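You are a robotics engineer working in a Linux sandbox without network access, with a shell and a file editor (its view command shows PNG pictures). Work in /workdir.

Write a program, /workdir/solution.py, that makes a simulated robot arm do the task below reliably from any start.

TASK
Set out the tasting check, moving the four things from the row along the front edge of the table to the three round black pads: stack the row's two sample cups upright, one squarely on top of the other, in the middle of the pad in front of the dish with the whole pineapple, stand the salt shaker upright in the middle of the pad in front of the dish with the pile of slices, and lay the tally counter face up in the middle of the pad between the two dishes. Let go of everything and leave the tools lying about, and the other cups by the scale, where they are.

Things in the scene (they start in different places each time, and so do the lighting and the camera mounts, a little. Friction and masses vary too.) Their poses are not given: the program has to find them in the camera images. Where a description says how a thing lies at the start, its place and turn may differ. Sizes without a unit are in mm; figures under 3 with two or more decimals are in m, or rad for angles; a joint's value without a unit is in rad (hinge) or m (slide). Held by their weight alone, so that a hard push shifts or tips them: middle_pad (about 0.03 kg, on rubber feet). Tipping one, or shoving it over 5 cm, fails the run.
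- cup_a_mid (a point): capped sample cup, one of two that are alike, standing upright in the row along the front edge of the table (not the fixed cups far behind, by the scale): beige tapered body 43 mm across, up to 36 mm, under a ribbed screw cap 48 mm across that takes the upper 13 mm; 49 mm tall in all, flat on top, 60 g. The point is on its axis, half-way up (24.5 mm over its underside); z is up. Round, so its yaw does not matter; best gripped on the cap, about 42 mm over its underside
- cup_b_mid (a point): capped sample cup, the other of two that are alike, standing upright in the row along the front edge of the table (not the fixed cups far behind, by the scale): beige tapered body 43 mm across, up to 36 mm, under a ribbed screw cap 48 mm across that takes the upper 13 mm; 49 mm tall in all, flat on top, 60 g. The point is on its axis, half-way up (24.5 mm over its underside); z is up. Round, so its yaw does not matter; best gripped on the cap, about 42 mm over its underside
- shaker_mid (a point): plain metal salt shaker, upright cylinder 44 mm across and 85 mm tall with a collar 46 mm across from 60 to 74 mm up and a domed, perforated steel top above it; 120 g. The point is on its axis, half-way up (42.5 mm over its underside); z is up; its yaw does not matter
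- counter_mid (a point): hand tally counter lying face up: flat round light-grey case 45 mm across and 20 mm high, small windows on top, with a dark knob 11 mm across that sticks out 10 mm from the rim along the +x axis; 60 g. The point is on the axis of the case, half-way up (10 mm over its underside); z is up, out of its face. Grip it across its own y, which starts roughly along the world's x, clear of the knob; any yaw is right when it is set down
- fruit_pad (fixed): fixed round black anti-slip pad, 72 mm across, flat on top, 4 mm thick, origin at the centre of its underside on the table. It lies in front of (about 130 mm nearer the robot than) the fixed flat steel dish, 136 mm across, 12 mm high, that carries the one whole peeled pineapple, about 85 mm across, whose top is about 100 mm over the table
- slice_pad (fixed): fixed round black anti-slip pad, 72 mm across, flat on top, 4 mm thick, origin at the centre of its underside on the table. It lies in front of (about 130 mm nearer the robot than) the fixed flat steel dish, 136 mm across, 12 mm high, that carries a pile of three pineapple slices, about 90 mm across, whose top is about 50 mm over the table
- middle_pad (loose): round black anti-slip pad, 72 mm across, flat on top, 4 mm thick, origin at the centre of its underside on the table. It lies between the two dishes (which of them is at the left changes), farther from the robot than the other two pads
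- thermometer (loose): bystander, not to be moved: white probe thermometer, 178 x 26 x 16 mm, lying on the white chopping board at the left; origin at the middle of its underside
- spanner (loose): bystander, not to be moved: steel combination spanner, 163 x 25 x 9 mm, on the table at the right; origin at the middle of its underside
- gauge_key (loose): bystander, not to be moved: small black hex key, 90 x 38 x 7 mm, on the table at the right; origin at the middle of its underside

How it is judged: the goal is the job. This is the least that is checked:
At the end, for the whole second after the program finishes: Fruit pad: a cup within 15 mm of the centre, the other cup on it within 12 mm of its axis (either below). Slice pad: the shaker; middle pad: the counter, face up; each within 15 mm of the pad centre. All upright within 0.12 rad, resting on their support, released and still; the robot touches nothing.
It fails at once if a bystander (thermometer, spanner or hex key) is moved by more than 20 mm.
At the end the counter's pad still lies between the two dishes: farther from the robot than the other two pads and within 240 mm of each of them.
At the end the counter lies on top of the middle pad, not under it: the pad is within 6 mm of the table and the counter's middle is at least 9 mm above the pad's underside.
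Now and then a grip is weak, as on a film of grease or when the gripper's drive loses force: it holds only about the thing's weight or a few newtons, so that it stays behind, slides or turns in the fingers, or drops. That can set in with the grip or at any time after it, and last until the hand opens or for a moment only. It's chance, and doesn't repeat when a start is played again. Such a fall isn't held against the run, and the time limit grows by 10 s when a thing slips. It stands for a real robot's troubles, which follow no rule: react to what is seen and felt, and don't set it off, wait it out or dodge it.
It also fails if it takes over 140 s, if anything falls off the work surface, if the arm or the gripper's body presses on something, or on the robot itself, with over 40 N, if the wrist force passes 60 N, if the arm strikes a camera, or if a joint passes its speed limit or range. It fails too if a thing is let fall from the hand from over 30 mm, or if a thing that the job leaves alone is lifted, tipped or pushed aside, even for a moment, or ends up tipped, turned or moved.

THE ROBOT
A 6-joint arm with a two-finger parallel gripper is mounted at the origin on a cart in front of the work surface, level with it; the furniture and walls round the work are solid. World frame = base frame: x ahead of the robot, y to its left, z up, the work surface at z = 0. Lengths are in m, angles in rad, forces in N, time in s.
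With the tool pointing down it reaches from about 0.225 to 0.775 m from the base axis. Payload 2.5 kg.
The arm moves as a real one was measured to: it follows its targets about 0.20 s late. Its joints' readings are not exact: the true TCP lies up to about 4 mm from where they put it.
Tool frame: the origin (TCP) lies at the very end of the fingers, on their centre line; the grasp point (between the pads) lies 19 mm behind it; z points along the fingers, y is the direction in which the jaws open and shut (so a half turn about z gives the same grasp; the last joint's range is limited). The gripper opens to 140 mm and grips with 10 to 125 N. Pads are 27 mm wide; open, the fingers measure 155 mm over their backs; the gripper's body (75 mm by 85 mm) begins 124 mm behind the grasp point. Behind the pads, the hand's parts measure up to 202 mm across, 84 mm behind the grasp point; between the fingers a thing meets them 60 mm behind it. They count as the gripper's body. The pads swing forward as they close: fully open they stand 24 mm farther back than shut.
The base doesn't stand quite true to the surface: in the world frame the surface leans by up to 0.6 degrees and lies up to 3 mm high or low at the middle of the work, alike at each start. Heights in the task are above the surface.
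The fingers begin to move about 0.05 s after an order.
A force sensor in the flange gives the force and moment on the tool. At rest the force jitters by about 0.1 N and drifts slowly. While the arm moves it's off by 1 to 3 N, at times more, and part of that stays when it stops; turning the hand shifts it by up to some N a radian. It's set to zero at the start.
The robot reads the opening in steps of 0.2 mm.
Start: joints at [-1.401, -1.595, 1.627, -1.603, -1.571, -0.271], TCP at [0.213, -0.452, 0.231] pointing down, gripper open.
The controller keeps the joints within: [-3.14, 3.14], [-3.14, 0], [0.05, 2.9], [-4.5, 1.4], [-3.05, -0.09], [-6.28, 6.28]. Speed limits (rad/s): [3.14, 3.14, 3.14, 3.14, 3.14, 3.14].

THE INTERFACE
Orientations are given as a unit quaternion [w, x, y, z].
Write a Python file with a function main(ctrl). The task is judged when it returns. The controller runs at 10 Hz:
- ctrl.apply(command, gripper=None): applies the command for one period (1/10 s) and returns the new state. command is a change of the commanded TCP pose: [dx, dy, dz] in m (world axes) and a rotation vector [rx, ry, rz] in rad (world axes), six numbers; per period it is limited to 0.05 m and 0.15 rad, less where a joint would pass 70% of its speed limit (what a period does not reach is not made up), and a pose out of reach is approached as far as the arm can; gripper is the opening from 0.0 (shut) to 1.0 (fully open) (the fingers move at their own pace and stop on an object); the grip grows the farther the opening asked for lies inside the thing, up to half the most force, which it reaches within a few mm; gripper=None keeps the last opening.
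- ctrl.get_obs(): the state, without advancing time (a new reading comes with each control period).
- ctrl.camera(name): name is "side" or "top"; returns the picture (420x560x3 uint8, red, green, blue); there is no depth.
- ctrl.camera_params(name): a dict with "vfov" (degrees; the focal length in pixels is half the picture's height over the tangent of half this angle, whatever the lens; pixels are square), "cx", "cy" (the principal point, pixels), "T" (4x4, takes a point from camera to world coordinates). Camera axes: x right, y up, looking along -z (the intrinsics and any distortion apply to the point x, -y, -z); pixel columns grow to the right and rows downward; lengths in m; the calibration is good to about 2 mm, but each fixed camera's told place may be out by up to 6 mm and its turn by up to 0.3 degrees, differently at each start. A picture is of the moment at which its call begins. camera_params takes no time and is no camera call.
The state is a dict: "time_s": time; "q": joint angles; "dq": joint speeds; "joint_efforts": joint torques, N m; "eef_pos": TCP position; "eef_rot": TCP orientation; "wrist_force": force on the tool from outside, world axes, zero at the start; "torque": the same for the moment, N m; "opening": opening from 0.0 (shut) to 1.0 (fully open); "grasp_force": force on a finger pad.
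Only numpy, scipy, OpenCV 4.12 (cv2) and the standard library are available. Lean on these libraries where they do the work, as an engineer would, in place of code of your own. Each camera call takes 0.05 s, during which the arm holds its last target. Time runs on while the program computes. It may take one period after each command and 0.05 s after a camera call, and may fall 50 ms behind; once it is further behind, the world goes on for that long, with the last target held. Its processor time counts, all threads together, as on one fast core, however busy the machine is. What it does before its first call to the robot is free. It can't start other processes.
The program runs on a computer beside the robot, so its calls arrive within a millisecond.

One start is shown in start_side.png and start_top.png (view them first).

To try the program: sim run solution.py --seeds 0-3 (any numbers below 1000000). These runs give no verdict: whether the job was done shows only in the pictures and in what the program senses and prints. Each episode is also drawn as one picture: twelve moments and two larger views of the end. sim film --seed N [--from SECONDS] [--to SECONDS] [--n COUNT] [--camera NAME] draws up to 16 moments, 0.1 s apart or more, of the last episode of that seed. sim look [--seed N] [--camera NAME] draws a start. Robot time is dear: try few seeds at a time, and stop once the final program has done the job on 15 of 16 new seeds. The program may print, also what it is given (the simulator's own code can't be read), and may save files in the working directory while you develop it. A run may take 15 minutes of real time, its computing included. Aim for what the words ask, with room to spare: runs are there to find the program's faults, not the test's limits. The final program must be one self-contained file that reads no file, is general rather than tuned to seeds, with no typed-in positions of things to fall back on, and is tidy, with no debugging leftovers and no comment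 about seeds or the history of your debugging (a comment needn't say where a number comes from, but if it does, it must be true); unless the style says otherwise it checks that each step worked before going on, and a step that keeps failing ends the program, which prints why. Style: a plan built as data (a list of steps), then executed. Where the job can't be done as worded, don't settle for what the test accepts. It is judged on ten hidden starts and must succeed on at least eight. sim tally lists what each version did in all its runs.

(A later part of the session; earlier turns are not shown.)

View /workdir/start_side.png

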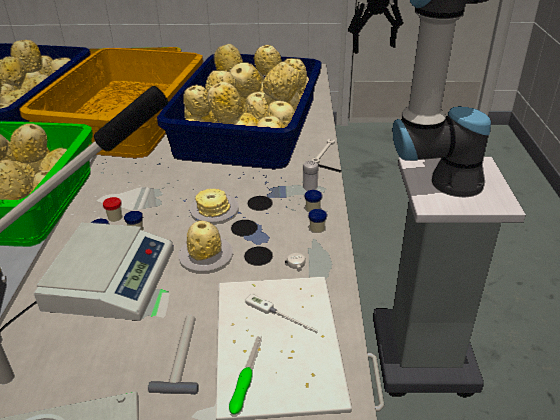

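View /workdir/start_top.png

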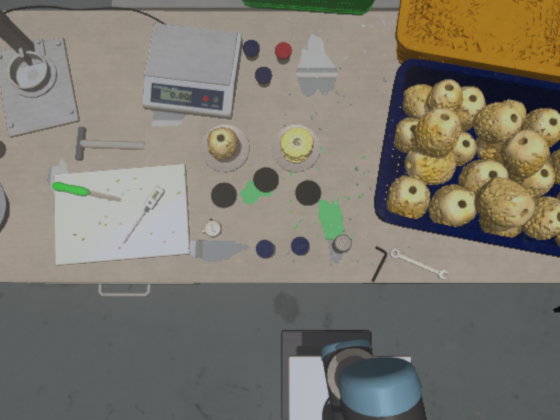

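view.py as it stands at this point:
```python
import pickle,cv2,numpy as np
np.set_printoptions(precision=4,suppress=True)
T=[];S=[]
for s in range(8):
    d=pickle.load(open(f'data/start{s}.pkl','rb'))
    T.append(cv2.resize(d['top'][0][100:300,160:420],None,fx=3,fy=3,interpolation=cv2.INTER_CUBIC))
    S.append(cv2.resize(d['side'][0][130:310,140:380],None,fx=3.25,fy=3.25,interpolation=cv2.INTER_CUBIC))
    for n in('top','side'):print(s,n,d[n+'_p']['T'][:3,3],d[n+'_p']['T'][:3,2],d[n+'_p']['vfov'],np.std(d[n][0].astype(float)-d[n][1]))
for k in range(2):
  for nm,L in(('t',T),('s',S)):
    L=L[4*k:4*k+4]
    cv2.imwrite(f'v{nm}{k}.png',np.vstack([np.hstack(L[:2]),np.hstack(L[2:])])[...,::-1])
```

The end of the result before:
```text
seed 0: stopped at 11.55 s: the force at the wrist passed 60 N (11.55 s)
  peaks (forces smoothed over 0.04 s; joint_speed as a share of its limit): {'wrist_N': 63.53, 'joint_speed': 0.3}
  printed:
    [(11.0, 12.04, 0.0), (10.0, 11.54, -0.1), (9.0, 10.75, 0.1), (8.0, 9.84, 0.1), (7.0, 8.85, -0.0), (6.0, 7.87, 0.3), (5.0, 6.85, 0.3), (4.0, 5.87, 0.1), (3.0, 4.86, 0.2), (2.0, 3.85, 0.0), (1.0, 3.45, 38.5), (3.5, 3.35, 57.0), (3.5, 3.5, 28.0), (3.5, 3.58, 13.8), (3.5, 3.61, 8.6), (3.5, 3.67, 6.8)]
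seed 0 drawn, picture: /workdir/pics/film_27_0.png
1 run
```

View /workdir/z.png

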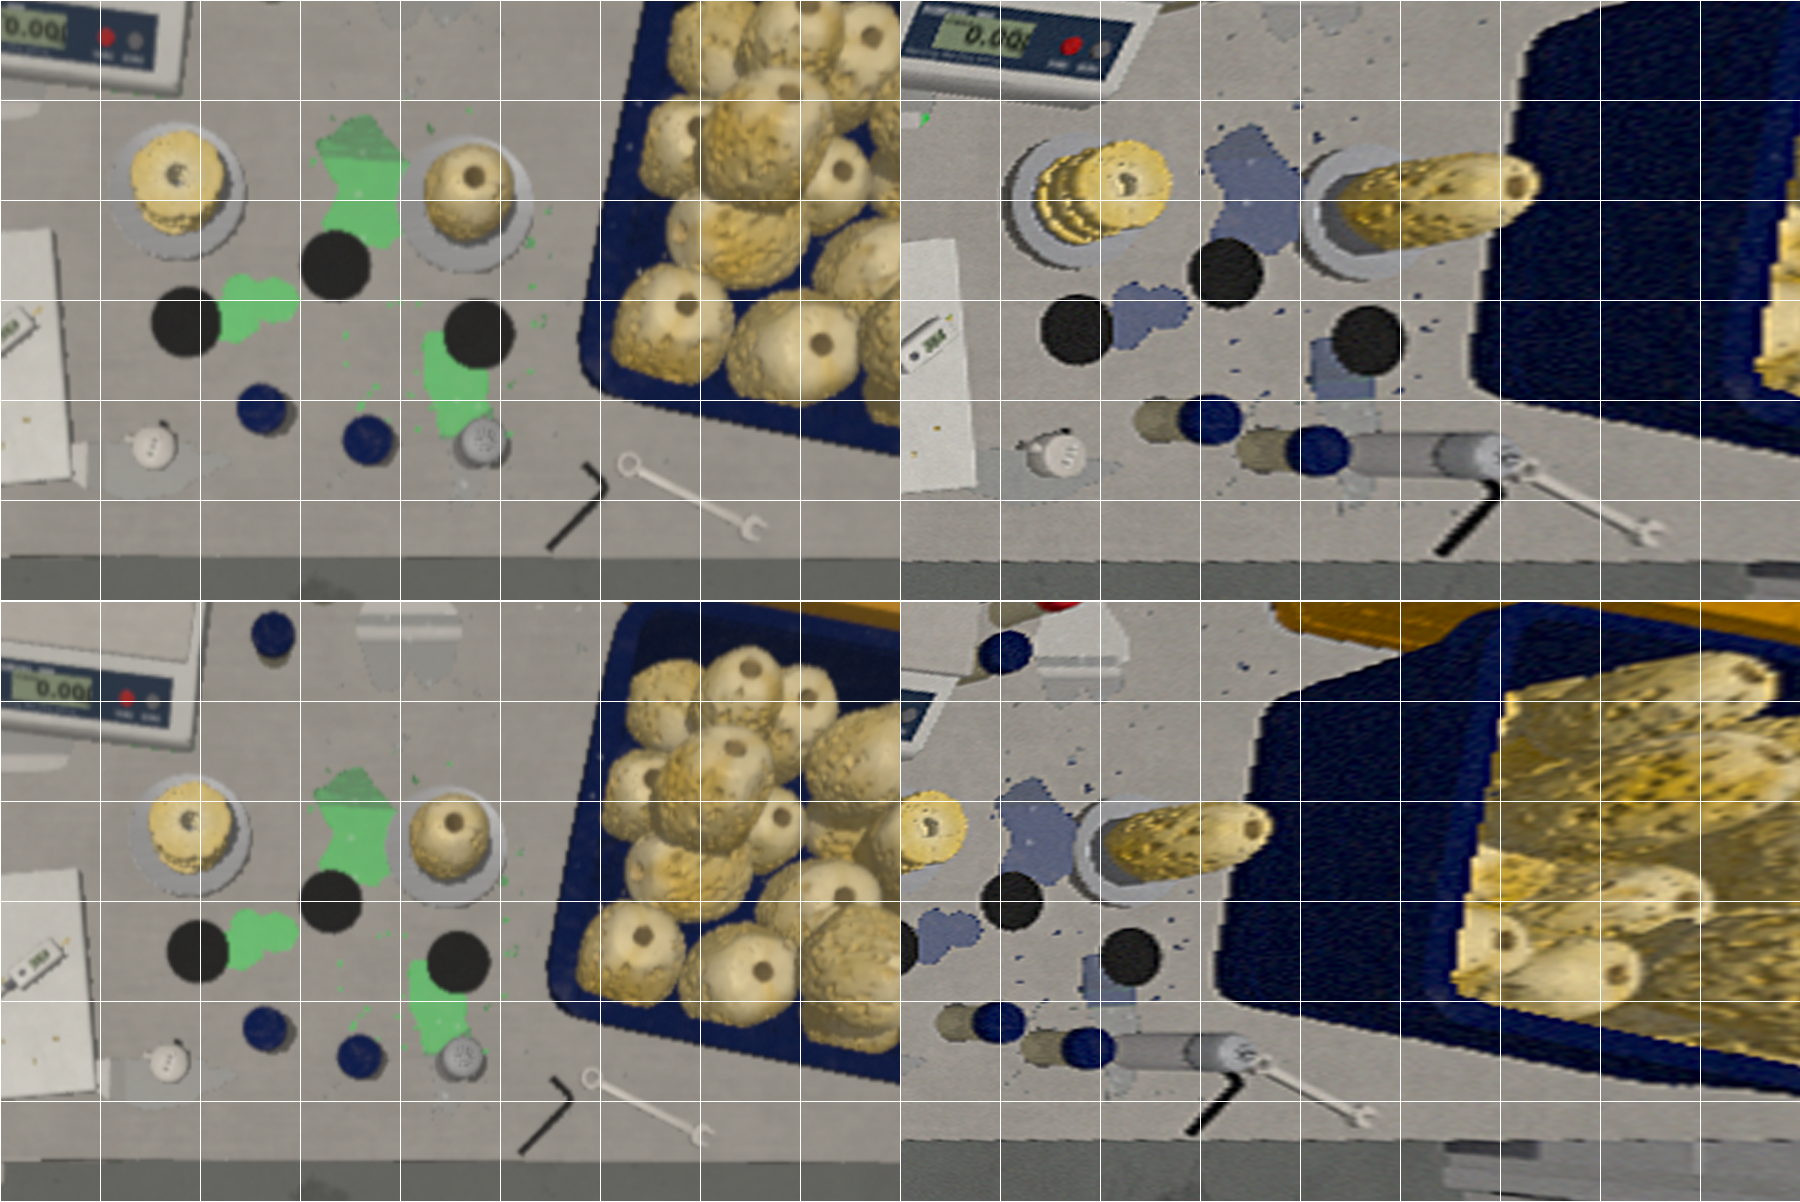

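```bash
cd /workdir; cat > part_vision.py <<'E'
"""Set out the tasting check: cups stacked, shaker and counter on their pads.

The top camera is first aligned with the robot on the fingertips.  A plan (a
list of Steps) is then built from what the cameras show and executed.  Each
step is checked in fresh pictures; if it did not work, the rest is replanned.
"""
from collections import Counter
from dataclasses import dataclass, replace
from itertools import permutations

import cv2
import numpy as np
from scipy.ndimage import map_coordinates, maximum_filter
from scipy.optimize import least_squares
from scipy.spatial.transform import Rotation


@dataclass(frozen=True)
class Shape:
    radius: float
    height: float
    rim_z: float        # height of the circle that the top camera sees
    tcp_z: float        # height of the TCP over the underside when gripping


SHAPES = {
    "cup": Shape(0.024, 0.049, 0.043, 0.023),
    "shaker": Shape(0.023, 0.085, 0.074, 0.046),
    "counter": Shape(0.0225, 0.020, 0.016, 0.002),
}
PAD_RADIUS, PAD_HEIGHT = 0.036, 0.004
DISH_RADIUS, DISH_HEIGHT, DISH_BEHIND_PAD = 0.068, 0.012, 0.130
FRUIT_RADIUS, PINEAPPLE_HEIGHT, SLICES_HEIGHT = 0.047, 0.105, 0.055
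CRATE_HEIGHT = 0.165
STACK_Z = PAD_HEIGHT + SHAPES["cup"].height
WORK_AREA = np.array([[0.33, -0.15], [0.77, 0.48]])     # lower and upper (x, y)


class StepFailed(Exception):
    """A step went wrong in a way that is worth another try."""


class GiveUp(Exception):
    """The job cannot be carried on."""


@dataclass(frozen=True, eq=False)
class Thing:
    kind: str
    xy: np.ndarray
    z: float = 0.0              # height of what it stands on
    knob: float | None = None   # direction of the counter's knob


@dataclass(frozen=True, eq=False)
class Scene:
    pads: dict          # "fruit", "slice", "middle" -> centre
    fixtures: np.ndarray    # obstacles as rows of x, y, radius, height
    things: dict        # name -> Thing


def unit(angle):
    return np.stack([np.cos(angle), np.sin(angle)], axis=-1)


def distance(a, b):
    return np.linalg.norm(np.subtract(a, b), axis=-1)


# ---------------------------------------------------------------- vision

class Camera:
    """Pinhole model of one fixed camera."""

    def __init__(self, ctrl, name):
        self.ctrl, self.name = ctrl, name
        params = ctrl.camera_params(name)
        rows = ctrl.camera(name).shape[0]
        self.focal = rows / 2 / np.tan(np.radians(params["vfov"]) / 2)
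        self.centre = np.array([params["cx"], params["cy"]])
        pose = np.array(params["T"], float)
        self.axes = pose[:3, :3] * [1, -1, -1]
        self.origin = pose[:3, 3]

    def picture(self):
        return self.ctrl.camera(self.name).astype(np.float32)

    def project(self, xy, z):
        xy = np.asarray(xy, float)
        points = np.concatenate([xy, np.broadcast_to(z, xy.shape[:-1])[..., None]], axis=-1)
        local = (points - self.origin) @ self.axes
        return self.centre + self.focal * local[..., :2] / local[..., 2:]

    def locate(self, pixels, z):
        """The (x, y) at which the rays through the pixels reach height z."""
        flat = (np.asarray(pixels) - self.centre) / self.focal
        rays = flat @ self.axes[:, :2].T + self.axes[:, 2]
        return self.origin[:2] + rays[..., :2] * (z - self.origin[2]) / rays[..., 2:]


def sample(image, pixels):
    return map_coordinates(image, [pixels[..., 1], pixels[..., 0]], order=1, mode="nearest")


def brightness(picture):
    return picture.mean(axis=2)


def blueness(picture):
    return picture[..., 2] - picture[..., 1]


def yellowness(picture):
    return (picture[..., 0] - picture[..., 2]) / (picture[..., 0] + 20)


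def in_work_area(xy):
    return np.all((xy > WORK_AREA[0]) & (xy < WORK_AREA[1]), axis=-1)


def edge_offsets(image, pixels, normals, reach):
    """How far along each normal, in pixels, the image falls most steeply."""
    steps = np.arange(-reach, reach + 0.01, 0.125)
    rays = pixels[:, None] + steps[:, None] * normals[:, None]
    fall = sample(image, rays - 0.6 * normals[:, None]) - sample(image, rays + 0.6 * normals[:, None])
    weight = np.maximum(fall - 0.7 * fall.max(axis=1, keepdims=True), 0) + 1e-9
    return weight @ steps / weight.sum(axis=1)


def fit_outline(image, pixels, normals, reach, may_grow):
    """The pixel shift that lays an outline on the edge of a bright shape."""
    model = np.c_[normals, np.ones(len(normals))] if may_grow else normals
    shift = np.zeros(2)
    for _ in range(2):
        offsets = edge_offsets(image, pixels + shift, normals, reach)
        fit = least_squares(lambda p: model @ p - offsets, np.zeros(model.shape[1]),
                            loss="cauchy", f_scale=0.3)
        shift += fit.x[:2]
    return shift


def outline_support(image, pixels, normals, contrast, reach):
    """For each whole-pixel shift up to `reach` (columns, rows): the share of an
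    outline that lies on an edge at which the image falls outward."""
    origin = np.round(pixels.mean(axis=0)).astype(int)
    size = tuple(2 * int(r) + 1 for r in reach)
    slopes = [cv2.Sobel(image, cv2.CV_32F, *d, scale=1 / 8) for d in ((1, 0), (0, 1))]
    support = 0
    for pixel, normal in zip(pixels, normals):
        gu, gv = (cv2.getRectSubPix(s, size, tuple(map(float, pixel))) for s in slopes)
        fall = -(gu * normal[0] + gv * normal[1])
        support = support + fall * np.abs(fall) / (gu ** 2 + gv ** 2 + contrast ** 2)
    return support / len(pixels)


def find_discs(top, image, radius, z, contrast, min_support):
    """Pixel centres of the bright discs in the work area, clearest first."""
    middle = WORK_AREA.mean(axis=0)
    centre = top.project(middle, z)
    ring = top.project(middle + radius * unit(np.linspace(0, 2 * np.pi, 32, endpoint=False)), z) - centre
    normals = ring / np.linalg.norm(ring, axis=1, keepdims=True)
    reach = np.abs(top.project(WORK_AREA, z) - centre).max(axis=0).astype(int)
    support = outline_support(image, centre + ring, normals, contrast, reach)
    rows, cols = np.nonzero((support == maximum_filter(support, 13)) & (support > min_support))
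    order = np.argsort(-support[rows, cols])
    peaks = (centre - reach + np.c_[cols, rows])[order]
    global LAST; LAST = support[rows, cols][order]
    return [p + fit_outline(image, p + ring, normals, 2.0, may_grow=True) for p in peaks]
E
cat > t1.py <<'E'
from part_vision import *
import part_vision as pv, pickle,time
np.set_printoptions(precision=2,suppress=True,linewidth=200)
class C:
    def __init__(s,d): s.d=d
    def camera(s,n): return s.d[n][0]
    def camera_params(s,n): return s.d[n+'_p']
for s in range(24):
    c=C(pickle.load(open(f'data/start{s}.pkl','rb'))); top=Camera(c,'top'); pic=top.picture()
    t=time.time();out=[]
    for im,r,z,k in((-pic.max(2),.036,.004,8),(blueness(pic),.024,.043,5),(brightness(pic),.021,.05,3)):
        D=find_discs(top,im,r,z,k,.38); out.append(pv.LAST[:5])
    b=brightness(pic); tb=np.median(b[150:260,200:360])
    print(s,*out,[round(float(np.median(sample(b,p+4*unit(np.arange(20.))))/tb),2) for p in D[:3]],round(time.time()-t,2))
E
python3 t1.py
```

```text
0 [0.96 0.95 0.95 0.39] [0.92 0.92] [0.92 0.91 0.79 0.59 0.54] [0.99, 1.27, 0.92] 0.15
1 [0.96 0.95 0.95 0.48 0.39] [0.93 0.93] [0.89 0.79 0.73 0.72 0.56] [1.25, 0.93, 1.03] 0.16
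2 [0.96 0.96 0.95 0.5  0.5 ] [0.94 0.9  0.38] [0.95 0.83 0.83 0.59 0.57] [1.27, 1.0, 0.97] 0.19
3 [0.96 0.95 0.95 0.39] [0.93 0.92 0.4 ] [0.9  0.82 0.68 0.58 0.53] [1.31, 0.91, 1.02] 0.16
4 [0.96 0.96 0.96] [0.95 0.94 0.54 0.41] [0.9  0.78 0.65 0.62 0.53] [1.19, 0.93, 1.05] 0.14
5 [0.97 0.96 0.96 0.46 0.41] [0.95 0.94 0.52 0.4  0.38] [0.89 0.86 0.69 0.67 0.58] [1.19, 0.98, 0.89] 0.15
6 [0.94 0.93 0.93 0.4  0.38] [0.92 0.87 0.49] [0.91 0.88 0.64 0.6  0.54] [1.2, 1.02, 1.01] 0.14
7 [0.96 0.95 0.94] [0.93 0.92 0.45] [0.89 0.74 0.68 0.67 0.54] [1.28, 0.86, 0.93] 0.15
8 [0.97 0.97 0.96 0.39] [0.95 0.94 0.52 0.39] [0.95 0.93 0.7  0.63 0.58] [1.06, 1.19, 0.87] 0.13
9 [0.96 0.96 0.95 0.47 0.46] [0.93 0.93 0.52 0.39] [0.93 0.85 0.74 0.6  0.53] [1.29, 0.99, 0.94] 0.15
10 [0.95 0.94 0.94 0.39] [0.88 0.87] [0.87 0.82 0.66 0.57 0.56] [1.27, 0.95, 0.85] 0.16
11 [0.95 0.95 0.95 0.43] [0.91 0.9  0.43] [0.92 0.92 0.68 0.65 0.6 ] [1.27, 1.07, 0.89] 0.17
12 [0.96 0.96 0.96 0.4 ] [0.94 0.93 0.51 0.46 0.39] [0.92 0.91 0.82 0.69 0.55] [1.11, 1.31, 0.9] 0.14
13 [0.94 0.94 0.94] [0.89 0.88 0.45 0.39] [0.86 0.85 0.81 0.66 0.52] [1.07, 1.3, 0.91] 0.17
14 [0.96 0.95 0.95 0.43 0.4 ] [0.93 0.92] [0.91 0.89 0.77 0.56 0.55] [0.96, 1.24, 0.96] 0.17
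15 [0.95 0.95 0.95 0.39] [0.89 0.88 0.71 0.52] [0.92 0.82 0.63 0.63 0.58] [1.05, 1.17, 0.81] 0.14
16 [0.96 0.96 0.96 0.43] [0.93 0.93 0.54 0.41 0.4 ] [0.91 0.86 0.72 0.7  0.55] [1.24, 0.98, 1.05] 0.15
17 [0.94 0.93 0.93 0.39] [0.86 0.86] [0.88 0.73 0.72 0.59 0.52] [1.24, 0.95, 0.91] 0.13
18 [0.95 0.95 0.94] [0.92 0.92] [0.82 0.81 0.8  0.6  0.53] [0.94, 1.25, 0.97] 0.16
19 [0.95 0.94 0.93 0.4 ] [0.88 0.87 0.39] [0.85 0.81 0.76 0.63 0.54] [1.23, 0.91, 1.02] 0.18
20 [0.95 0.95 0.95 0.57 0.4 ] [0.91 0.76] [0.91 0.56 0.53 0.5  0.5 ] [1.25, 1.04, 1.21] 0.17
21 [0.94 0.94 0.94 0.45 0.41] [0.87 0.86] [0.92 0.79 0.62 0.56 0.52] [1.28, 0.94, 0.92] 0.14
22 [0.97 0.96 0.96 0.42 0.39] [0.95 0.92 0.54 0.38] [0.96 0.89 0.68 0.58 0.54] [1.07, 1.2, 0.88] 0.16
23 [0.95 0.94 0.94 0.45 0.4 ] [0.91 0.88 0.45 0.39 0.38] [0.94 0.9  0.65 0.59 0.59] [1.29, 1.04, 1.17] 0.21
```

```bash
cd /workdir; cat > t2.py <<'E'
exec(open('t1.py').read().split('for s in')[0])
I=[]
for s in (20,15,17,18,12,13,19,21,23):
    c=C(pickle.load(open(f'data/start{s}.pkl','rb'))); top=Camera(c,'top'); pic=top.picture()
    im=cv2.resize(c.d['top'][0],None,fx=2.5,fy=2.5,interpolation=cv2.INTER_CUBIC)
    for ch,r,z,k,col in((blueness(pic),.024,.043,5,(255,255,0)),(brightness(pic),.021,.05,3,(255,0,0))):
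        D=find_discs(top,ch,r,z,k,.55)
        for p,v in zip(D,pv.LAST):
            q=((p+.5)*2.5).astype(int); cv2.circle(im,tuple(q),2,col,-1); cv2.putText(im,'%.2f'%v,tuple(q+[10,30]),0,.5,col,1)
    I.append(im[250:750,400:1000])
cv2.imwrite('z.png',np.vstack([np.hstack(I[k:k+3]) for k in(0,3,6)])[...,::-1])
E
python3 t2.py
```

View /workdir/z.png

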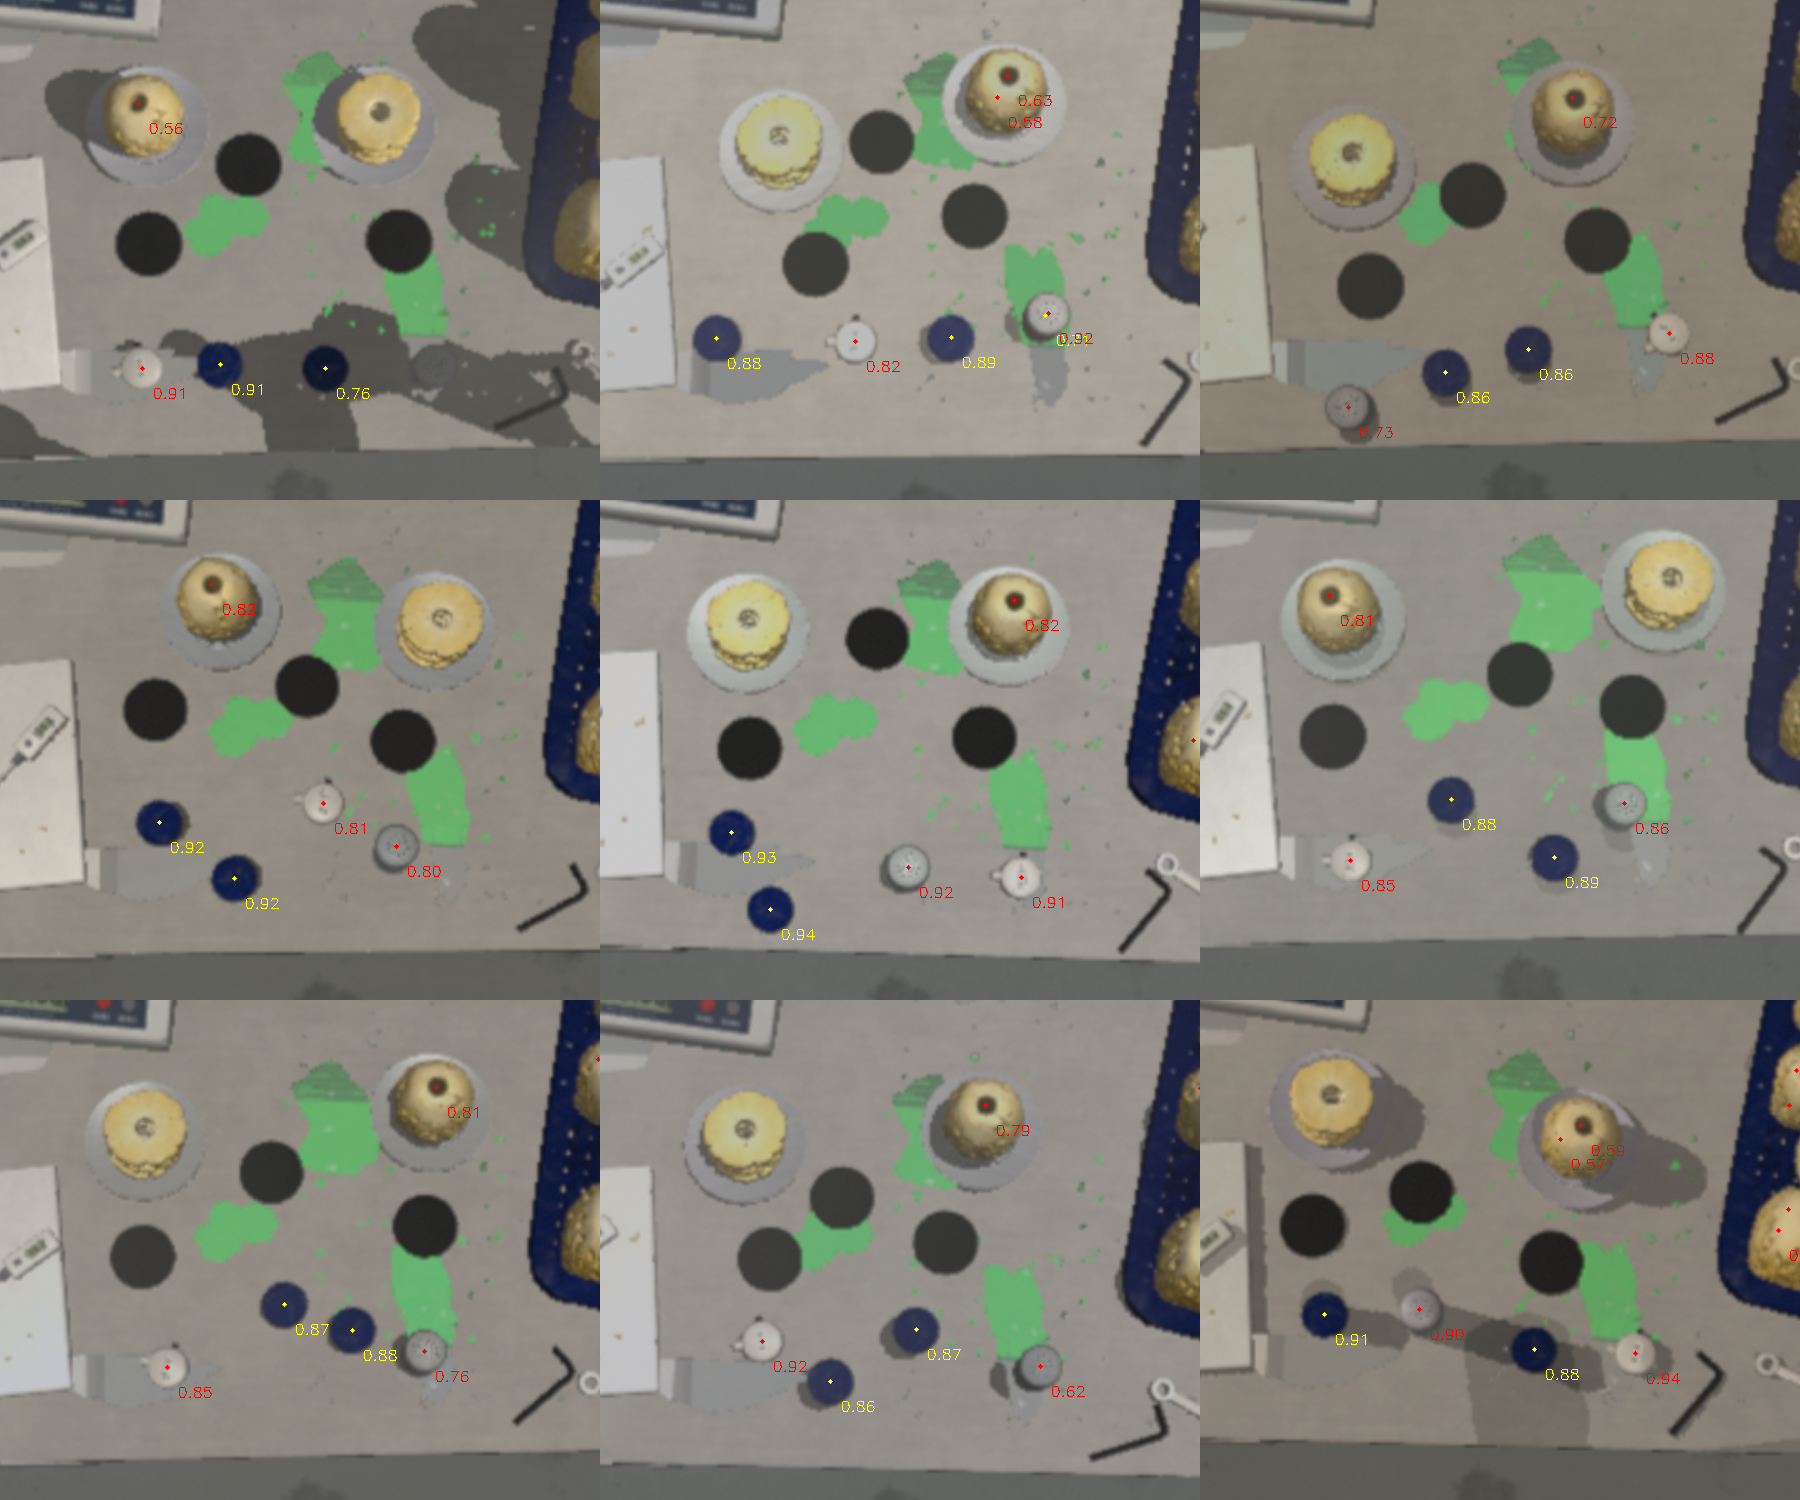

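```bash
cd /workdir; cat > t3.py <<'E'
exec(open('t1.py').read().split('for s in')[0])
def side_score(side,sp,xy):
    a=unit(np.linspace(0,2*np.pi,32,endpoint=False))
    pts=np.vstack([side.project(xy+r*a,z) for z,r in((.03,.022),(.06,.023),(.074,.023),(.083,.012))])
    h=cv2.convexHull(pts.astype('f4'))[:,0]; h=np.vstack([h,h[:1]]); s=np.r_[0,np.cumsum(distance(h[1:],h[:-1]))]
    t=np.linspace(0,s[-1],48,endpoint=False); P=np.c_[np.interp(t,s,h[:,0]),np.interp(t,s,h[:,1])]
    T=np.roll(P,-1,0)-np.roll(P,1,0); N=np.c_[T[:,1],-T[:,0]]; N/=np.linalg.norm(N,axis=1)[:,None]
    k=P[:,1]<side.project(xy,.03)[1]; P,N=P[k],N[k]
    im=cv2.GaussianBlur(np.log(brightness(sp)+10),(0,0),.7)
    sl=[cv2.Sobel(im,cv2.CV_32F,*d,scale=1/8) for d in((1,0),(0,1))]; S=0
    for p,n in zip(P,N):
        gu,gv=(cv2.getRectSubPix(x,(11,11),tuple(map(float,p))) for x in sl)
        S=S+(gu*n[0]+gv*n[1])**2/(gu**2+gv**2+.03**2)
    return S.max()/len(P)
for s in range(24):
    c=C(pickle.load(open(f'data/start{s}.pkl','rb'))); top=Camera(c,'top'); pic=top.picture(); side=Camera(c,'side'); sp=side.picture()
    b=brightness(pic); im=np.log(b+10); out=[]
    D=find_discs(top,im,.0215,.05,.012,.4); A=unit(np.arange(20.))
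    for p,v in zip(D,pv.LAST):
        if np.median(sample(yellowness(pic),p+5*A))>.2 or not in_work_area(top.locate(p,.05)): continue
        out.append('%.2f r%.2f s%.2f y%.2f|'%(v,np.median(sample(b,p+4*A))/np.median(sample(b,p+15*A)),side_score(side,sp,top.locate(p,.074)),np.median(sample(yellowness(pic),p+5*A))))
    print(s,*out[:5])
E
python3 t3.py
```

```text
0 0.93 r1.00 s0.74 y0.01| 0.90 r1.24 s0.24 y0.08| 0.42 r1.04 s0.58 y0.08| 0.42 r1.00 s0.31 y0.08| 0.42 r1.09 s0.41 y0.05|
1 0.87 r1.22 s0.48 y0.12| 0.69 r0.92 s0.79 y0.05| 0.43 r1.05 s0.52 y0.12| 0.42 r1.17 s0.31 y0.10| 0.42 r1.33 s0.27 y0.10|
2 0.94 r1.26 s0.30 y0.09| 0.77 r0.98 s0.73 y0.04| 0.45 r1.08 s0.38 y0.09| 0.45 r1.23 s0.63 y0.07| 0.43 r1.09 s0.19 y0.07|
3 0.87 r1.29 s0.29 y0.07| 0.48 r0.99 s0.83 y0.02| 0.44 r1.04 s0.25 y0.03| 0.43 r1.33 s0.26 y0.04| 0.43 r1.26 s0.63 y0.04|
4 0.90 r1.37 s0.43 y-0.01| 0.74 r0.97 s0.59 y0.19| 0.63 r0.93 s0.84 y0.01| 0.49 r1.53 s0.35 y0.08| 0.46 r1.08 s0.89 y0.08|
5 0.87 r1.17 s0.17 y0.00| 0.80 r0.98 s0.80 y0.05| 0.45 r1.04 s0.54 y0.12| 0.42 r1.00 s0.21 y0.09| 0.40 r1.19 s0.30 y-0.06|
6 0.89 r1.20 s0.31 y0.01| 0.88 r1.15 s0.87 y0.01| 0.76 r1.05 s0.60 y0.17| 0.49 r1.60 s0.30 y0.05| 0.44 r0.95 s0.53 y0.10|
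7 0.86 r1.27 s0.17 y0.05| 0.56 r0.96 s0.89 y0.03| 0.52 r1.15 s0.31 y0.07| 0.50 r1.17 s0.29 y0.07| 0.46 r0.88 s0.51 y0.18|
8 0.94 r1.10 s0.78 y0.05| 0.91 r1.18 s0.34 y0.01| 0.45 r1.05 s0.77 y0.14| 0.44 r1.03 s0.63 y0.14| 0.43 r0.99 s0.42 y0.14|
9 0.90 r1.29 s0.35 y0.05| 0.80 r1.04 s0.71 y0.01| 0.48 r1.14 s0.40 y0.08| 0.46 r1.03 s0.47 y0.08| 0.42 r1.00 s0.18 y0.08|
10 0.84 r1.26 s0.31 y0.10| 0.44 r1.34 s0.72 y0.05| 0.43 r1.06 s0.29 y0.10| 0.43 r1.15 s0.57 y0.04| 0.42 r1.02 s0.58 y0.10|
11 0.91 r1.09 s0.46 y0.02| 0.90 r1.30 s0.51 y0.07| 0.49 r1.32 s0.16 y0.05| 0.48 r1.03 s0.32 y0.07| 0.46 r1.38 s0.30 y0.07|
12 0.91 r1.11 s0.83 y0.01| 0.89 r1.32 s0.41 y0.06| 0.42 r1.31 s0.28 y0.01| 0.42 r0.99 s0.32 y0.06| 0.42 r1.27 s0.39 y0.00|
13 0.86 r1.08 s0.80 y0.01| 0.84 r1.27 s0.17 y0.06| 0.46 r1.28 s0.63 y0.04| 0.43 r1.14 s0.43 y0.03| 0.42 r1.04 s0.52 y0.06|
14 0.88 r0.96 s0.86 y0.02| 0.84 r1.23 s0.25 y0.10| 0.51 r1.10 s0.42 y0.09| 0.43 r1.16 s0.26 y0.04| 0.42 r1.29 s0.26 y0.07|
15 0.91 r1.23 s0.81 y0.03| 0.76 r0.89 s0.64 y0.17| 0.68 r1.16 s0.57 y0.00| 0.47 r1.00 s0.30 y0.08| 0.45 r1.01 s0.57 y0.16|
16 0.86 r1.24 s0.38 y0.02| 0.81 r0.99 s0.81 y0.02| 0.45 r1.02 s0.54 y0.08| 0.45 r1.27 s0.32 y0.08| 0.42 r1.22 s0.30 y-0.02|
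17 0.89 r1.24 s0.23 y0.13| 0.74 r0.96 s0.68 y0.08| 0.44 r1.01 s0.37 y0.14| 0.42 r1.24 s0.15 y0.06| 0.41 r1.29 s0.31 y0.09|
18 0.77 r1.23 s0.37 y0.10| 0.71 r0.97 s0.83 y0.01| 0.50 r1.08 s0.41 y0.09| 0.46 r1.10 s0.43 y0.10| 0.46 r1.23 s0.34 y0.07|
19 0.85 r1.21 s0.09 y0.08| 0.69 r1.02 s0.79 y0.04| 0.46 r1.07 s0.47 y0.08| 0.43 r1.36 s0.18 y0.02| 0.43 r1.16 s0.29 y-0.03|
20 0.92 r1.23 s0.40 y0.08| 0.55 r1.44 s0.64 y0.08| 0.54 r1.26 s0.50 y0.07| 0.52 r1.48 s0.37 y0.08| 0.49 r1.00 s0.66 y0.07|
21 0.90 r1.26 s0.51 y0.06| 0.56 r1.13 s0.40 y0.06| 0.50 r0.93 s0.83 y0.00| 0.42 r1.03 s0.60 y0.06| 0.42 r1.30 s0.28 y0.02|
22 0.95 r1.08 s0.74 y0.02| 0.87 r1.21 s0.28 y0.02| 0.54 r1.08 s0.36 y0.11| 0.47 r1.05 s0.35 y0.10| 0.44 r0.96 s0.34 y0.15|
23 0.93 r1.32 s0.34 y0.12| 0.92 r1.17 s0.71 y0.04| 0.53 r1.00 s0.46 y0.12| 0.51 r1.09 s0.29 y0.12| 0.49 r1.10 s0.46 y0.12|
```

```bash
cd /workdir; cat > t4.py <<'E'
exec(open('t3.py').read().split('for s in range(24)')[0])
TI=[];SI=[]
for s in range(24):
    c=C(pickle.load(open(f'data/start{s}.pkl','rb'))); top=Camera(c,'top'); pic=top.picture(); side=Camera(c,'side'); sp=side.picture()
    b=pic[...,0]/2+pic[...,2]/2; im=np.log(b+10); out=[]
    hf=np.abs(im-cv2.GaussianBlur(im,(0,0),1.0)); 
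    D=find_discs(top,im,.0195,.05,.008,.4); A=unit(np.linspace(0,2*np.pi,72,endpoint=False))
    for p,v in zip(D,pv.LAST):
        if np.median(sample(yellowness(pic),p+7*A))>.22 or not in_work_area(top.locate(p,.05)): continue
        tex=np.mean([sample(hf,p+r*A).mean() for r in(1,2,3,4)])
        dome=np.median(sample(im,p+5*A)-sample(im,p+7*A))
        hol=np.median(sample(hf,p+3.5*A))
        out.append('%.2f t%.3f h%.3f d%.2f s%.2f |'%(v,tex,hol,dome,side_score(side,sp,top.locate(p,.074))))
        if len(out)<3:
            TI.append(cv2.resize(cv2.getRectSubPix(c.d['top'][0],(36,36),tuple(p)),(150,150),interpolation=cv2.INTER_CUBIC))
            SI.append(cv2.resize(cv2.getRectSubPix(c.d['side'][0],(50,50),tuple(side.project(top.locate(p,.05),.04))),(150,150),interpolation=cv2.INTER_CUBIC))
    print(s,*out[:4])
cv2.imwrite('z.png',np.vstack([np.hstack(L[k:k+12]) for k in range(0,48,12) for L in(TI,SI)])[...,::-1])
E
python3 t4.py
```

View /workdir/z.png

```text
0 0.98 t0.030 h0.026 d0.06 s0.72 | 0.97 t0.023 h0.014 d0.08 s0.24 | 0.47 t0.003 h0.002 d0.02 s0.31 | 0.47 t0.004 h0.003 d0.06 s0.60 |
1 0.98 t0.024 h0.010 d0.07 s0.48 | 0.96 t0.022 h0.022 d0.06 s0.79 | 0.49 t0.005 h0.003 d0.01 s0.42 | 0.48 t0.004 h0.003 d0.02 s0.52 |
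2 0.98 t0.026 h0.013 d0.09 s0.30 | 0.96 t0.023 h0.023 d0.11 s0.73 | 0.49 t0.002 h0.002 d-0.00 s0.37 | 0.46 t0.010 h0.004 d0.03 s0.19 |
3 0.98 t0.031 h0.027 d0.10 s0.29 | 0.97 t0.035 h0.032 d0.10 s0.83 | 0.47 t0.004 h0.003 d0.03 s0.57 | 0.47 t0.005 h0.002 d0.02 s0.64 |
4 0.98 t0.031 h0.027 d0.08 s0.84 | 0.96 t0.015 h0.010 d0.05 s0.43 | 0.71 t0.087 h0.070 d-0.05 s0.59 | 0.71 t0.066 h0.078 d-0.01 s0.30 |
5 0.99 t0.030 h0.026 d0.12 s0.80 | 0.97 t0.014 h0.009 d0.08 s0.17 | 0.78 t0.092 h0.066 d-0.02 s0.65 | 0.73 t0.060 h0.053 d-0.00 s0.33 |
6 0.97 t0.013 h0.007 d0.06 s0.31 | 0.97 t0.029 h0.024 d0.07 s0.87 | 0.75 t0.064 h0.062 d-0.03 s0.58 | 0.71 t0.049 h0.060 d-0.04 s0.55 |
7 0.98 t0.030 h0.029 d0.07 s0.89 | 0.97 t0.024 h0.016 d0.08 s0.17 | 0.74 t0.080 h0.089 d-0.02 s0.51 | 0.58 t0.002 h0.002 d0.01 s0.32 |
8 0.98 t0.035 h0.028 d0.08 s0.78 | 0.98 t0.016 h0.011 d0.07 s0.34 | 0.77 t0.082 h0.068 d-0.02 s0.54 | 0.70 t0.066 h0.069 d-0.01 s0.36 |
9 0.98 t0.018 h0.009 d0.08 s0.35 | 0.98 t0.031 h0.028 d0.07 s0.71 | 0.69 t0.064 h0.075 d-0.02 s0.32 | 0.52 t0.004 h0.003 d0.03 s0.46 |
10 0.98 t0.025 h0.016 d0.09 s0.30 | 0.95 t0.022 h0.020 d0.05 s0.67 | 0.56 t0.002 h0.002 d0.01 s0.29 | 0.49 t0.002 h0.002 d0.01 s0.16 |
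11 0.98 t0.021 h0.018 d0.06 s0.45 | 0.97 t0.023 h0.012 d0.06 s0.51 | 0.52 t0.012 h0.008 d0.02 s0.24 | 0.51 t0.006 h0.003 d0.08 s0.15 |
12 0.99 t0.035 h0.029 d0.09 s0.83 | 0.97 t0.024 h0.022 d0.10 s0.41 | 0.71 t0.064 h0.057 d-0.02 s0.48 | 0.47 t0.022 h0.028 d0.13 s0.37 |
13 0.99 t0.029 h0.025 d0.07 s0.81 | 0.96 t0.022 h0.016 d0.09 s0.17 | 0.51 t0.002 h0.002 d0.04 s0.43 | 0.48 t0.003 h0.002 d0.01 s0.49 |
14 0.98 t0.022 h0.022 d0.09 s0.86 | 0.98 t0.023 h0.008 d0.07 s0.25 | 0.51 t0.002 h0.002 d0.00 s0.44 | 0.50 t0.003 h0.003 d0.01 s0.41 |
15 0.98 t0.025 h0.027 d0.07 s0.81 | 0.97 t0.014 h0.007 d0.05 s0.57 | 0.74 t0.070 h0.071 d-0.05 s0.64 | 0.70 t0.056 h0.050 d-0.01 s0.56 |
16 0.98 t0.020 h0.010 d0.08 s0.38 | 0.96 t0.030 h0.027 d0.07 s0.81 | 0.67 t0.092 h0.087 d-0.04 s0.57 | 0.66 t0.070 h0.068 d-0.02 s0.40 |
17 0.98 t0.021 h0.013 d0.06 s0.23 | 0.97 t0.030 h0.028 d0.05 s0.68 | 0.51 t0.003 h0.002 d0.05 s0.17 | 0.45 t0.003 h0.002 d0.01 s0.30 |
18 0.99 t0.029 h0.024 d0.07 s0.83 | 0.97 t0.025 h0.015 d0.10 s0.37 | 0.57 t0.002 h0.002 d0.01 s0.42 | 0.50 t0.002 h0.003 d0.02 s0.17 |
19 0.97 t0.026 h0.024 d0.08 s0.79 | 0.95 t0.023 h0.012 d0.08 s0.09 | 0.57 t0.002 h0.002 d0.03 s0.46 | 0.53 t0.010 h0.013 d0.07 s0.39 |
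20 0.97 t0.022 h0.009 d0.06 s0.40 | 0.56 t0.005 h0.003 d0.06 s0.64 | 0.56 t0.038 h0.034 d0.24 s0.62 | 0.52 t0.003 h0.003 d0.01 s0.27 |
21 0.98 t0.020 h0.008 d0.10 s0.51 | 0.97 t0.021 h0.017 d0.08 s0.83 | 0.54 t0.002 h0.003 d0.00 s0.43 | 0.45 t0.003 h0.003 d0.00 s0.61 |
22 0.99 t0.033 h0.036 d0.09 s0.74 | 0.98 t0.018 h0.010 d0.07 s0.29 | 0.75 t0.064 h0.075 d-0.01 s0.33 | 0.71 t0.089 h0.080 d-0.02 s0.57 |
23 0.98 t0.022 h0.010 d0.08 s0.35 | 0.97 t0.019 h0.019 d0.07 s0.71 | 0.57 t0.009 h0.008 d0.02 s0.54 | 0.57 t0.020 h0.011 d0.01 s0.47 |
```

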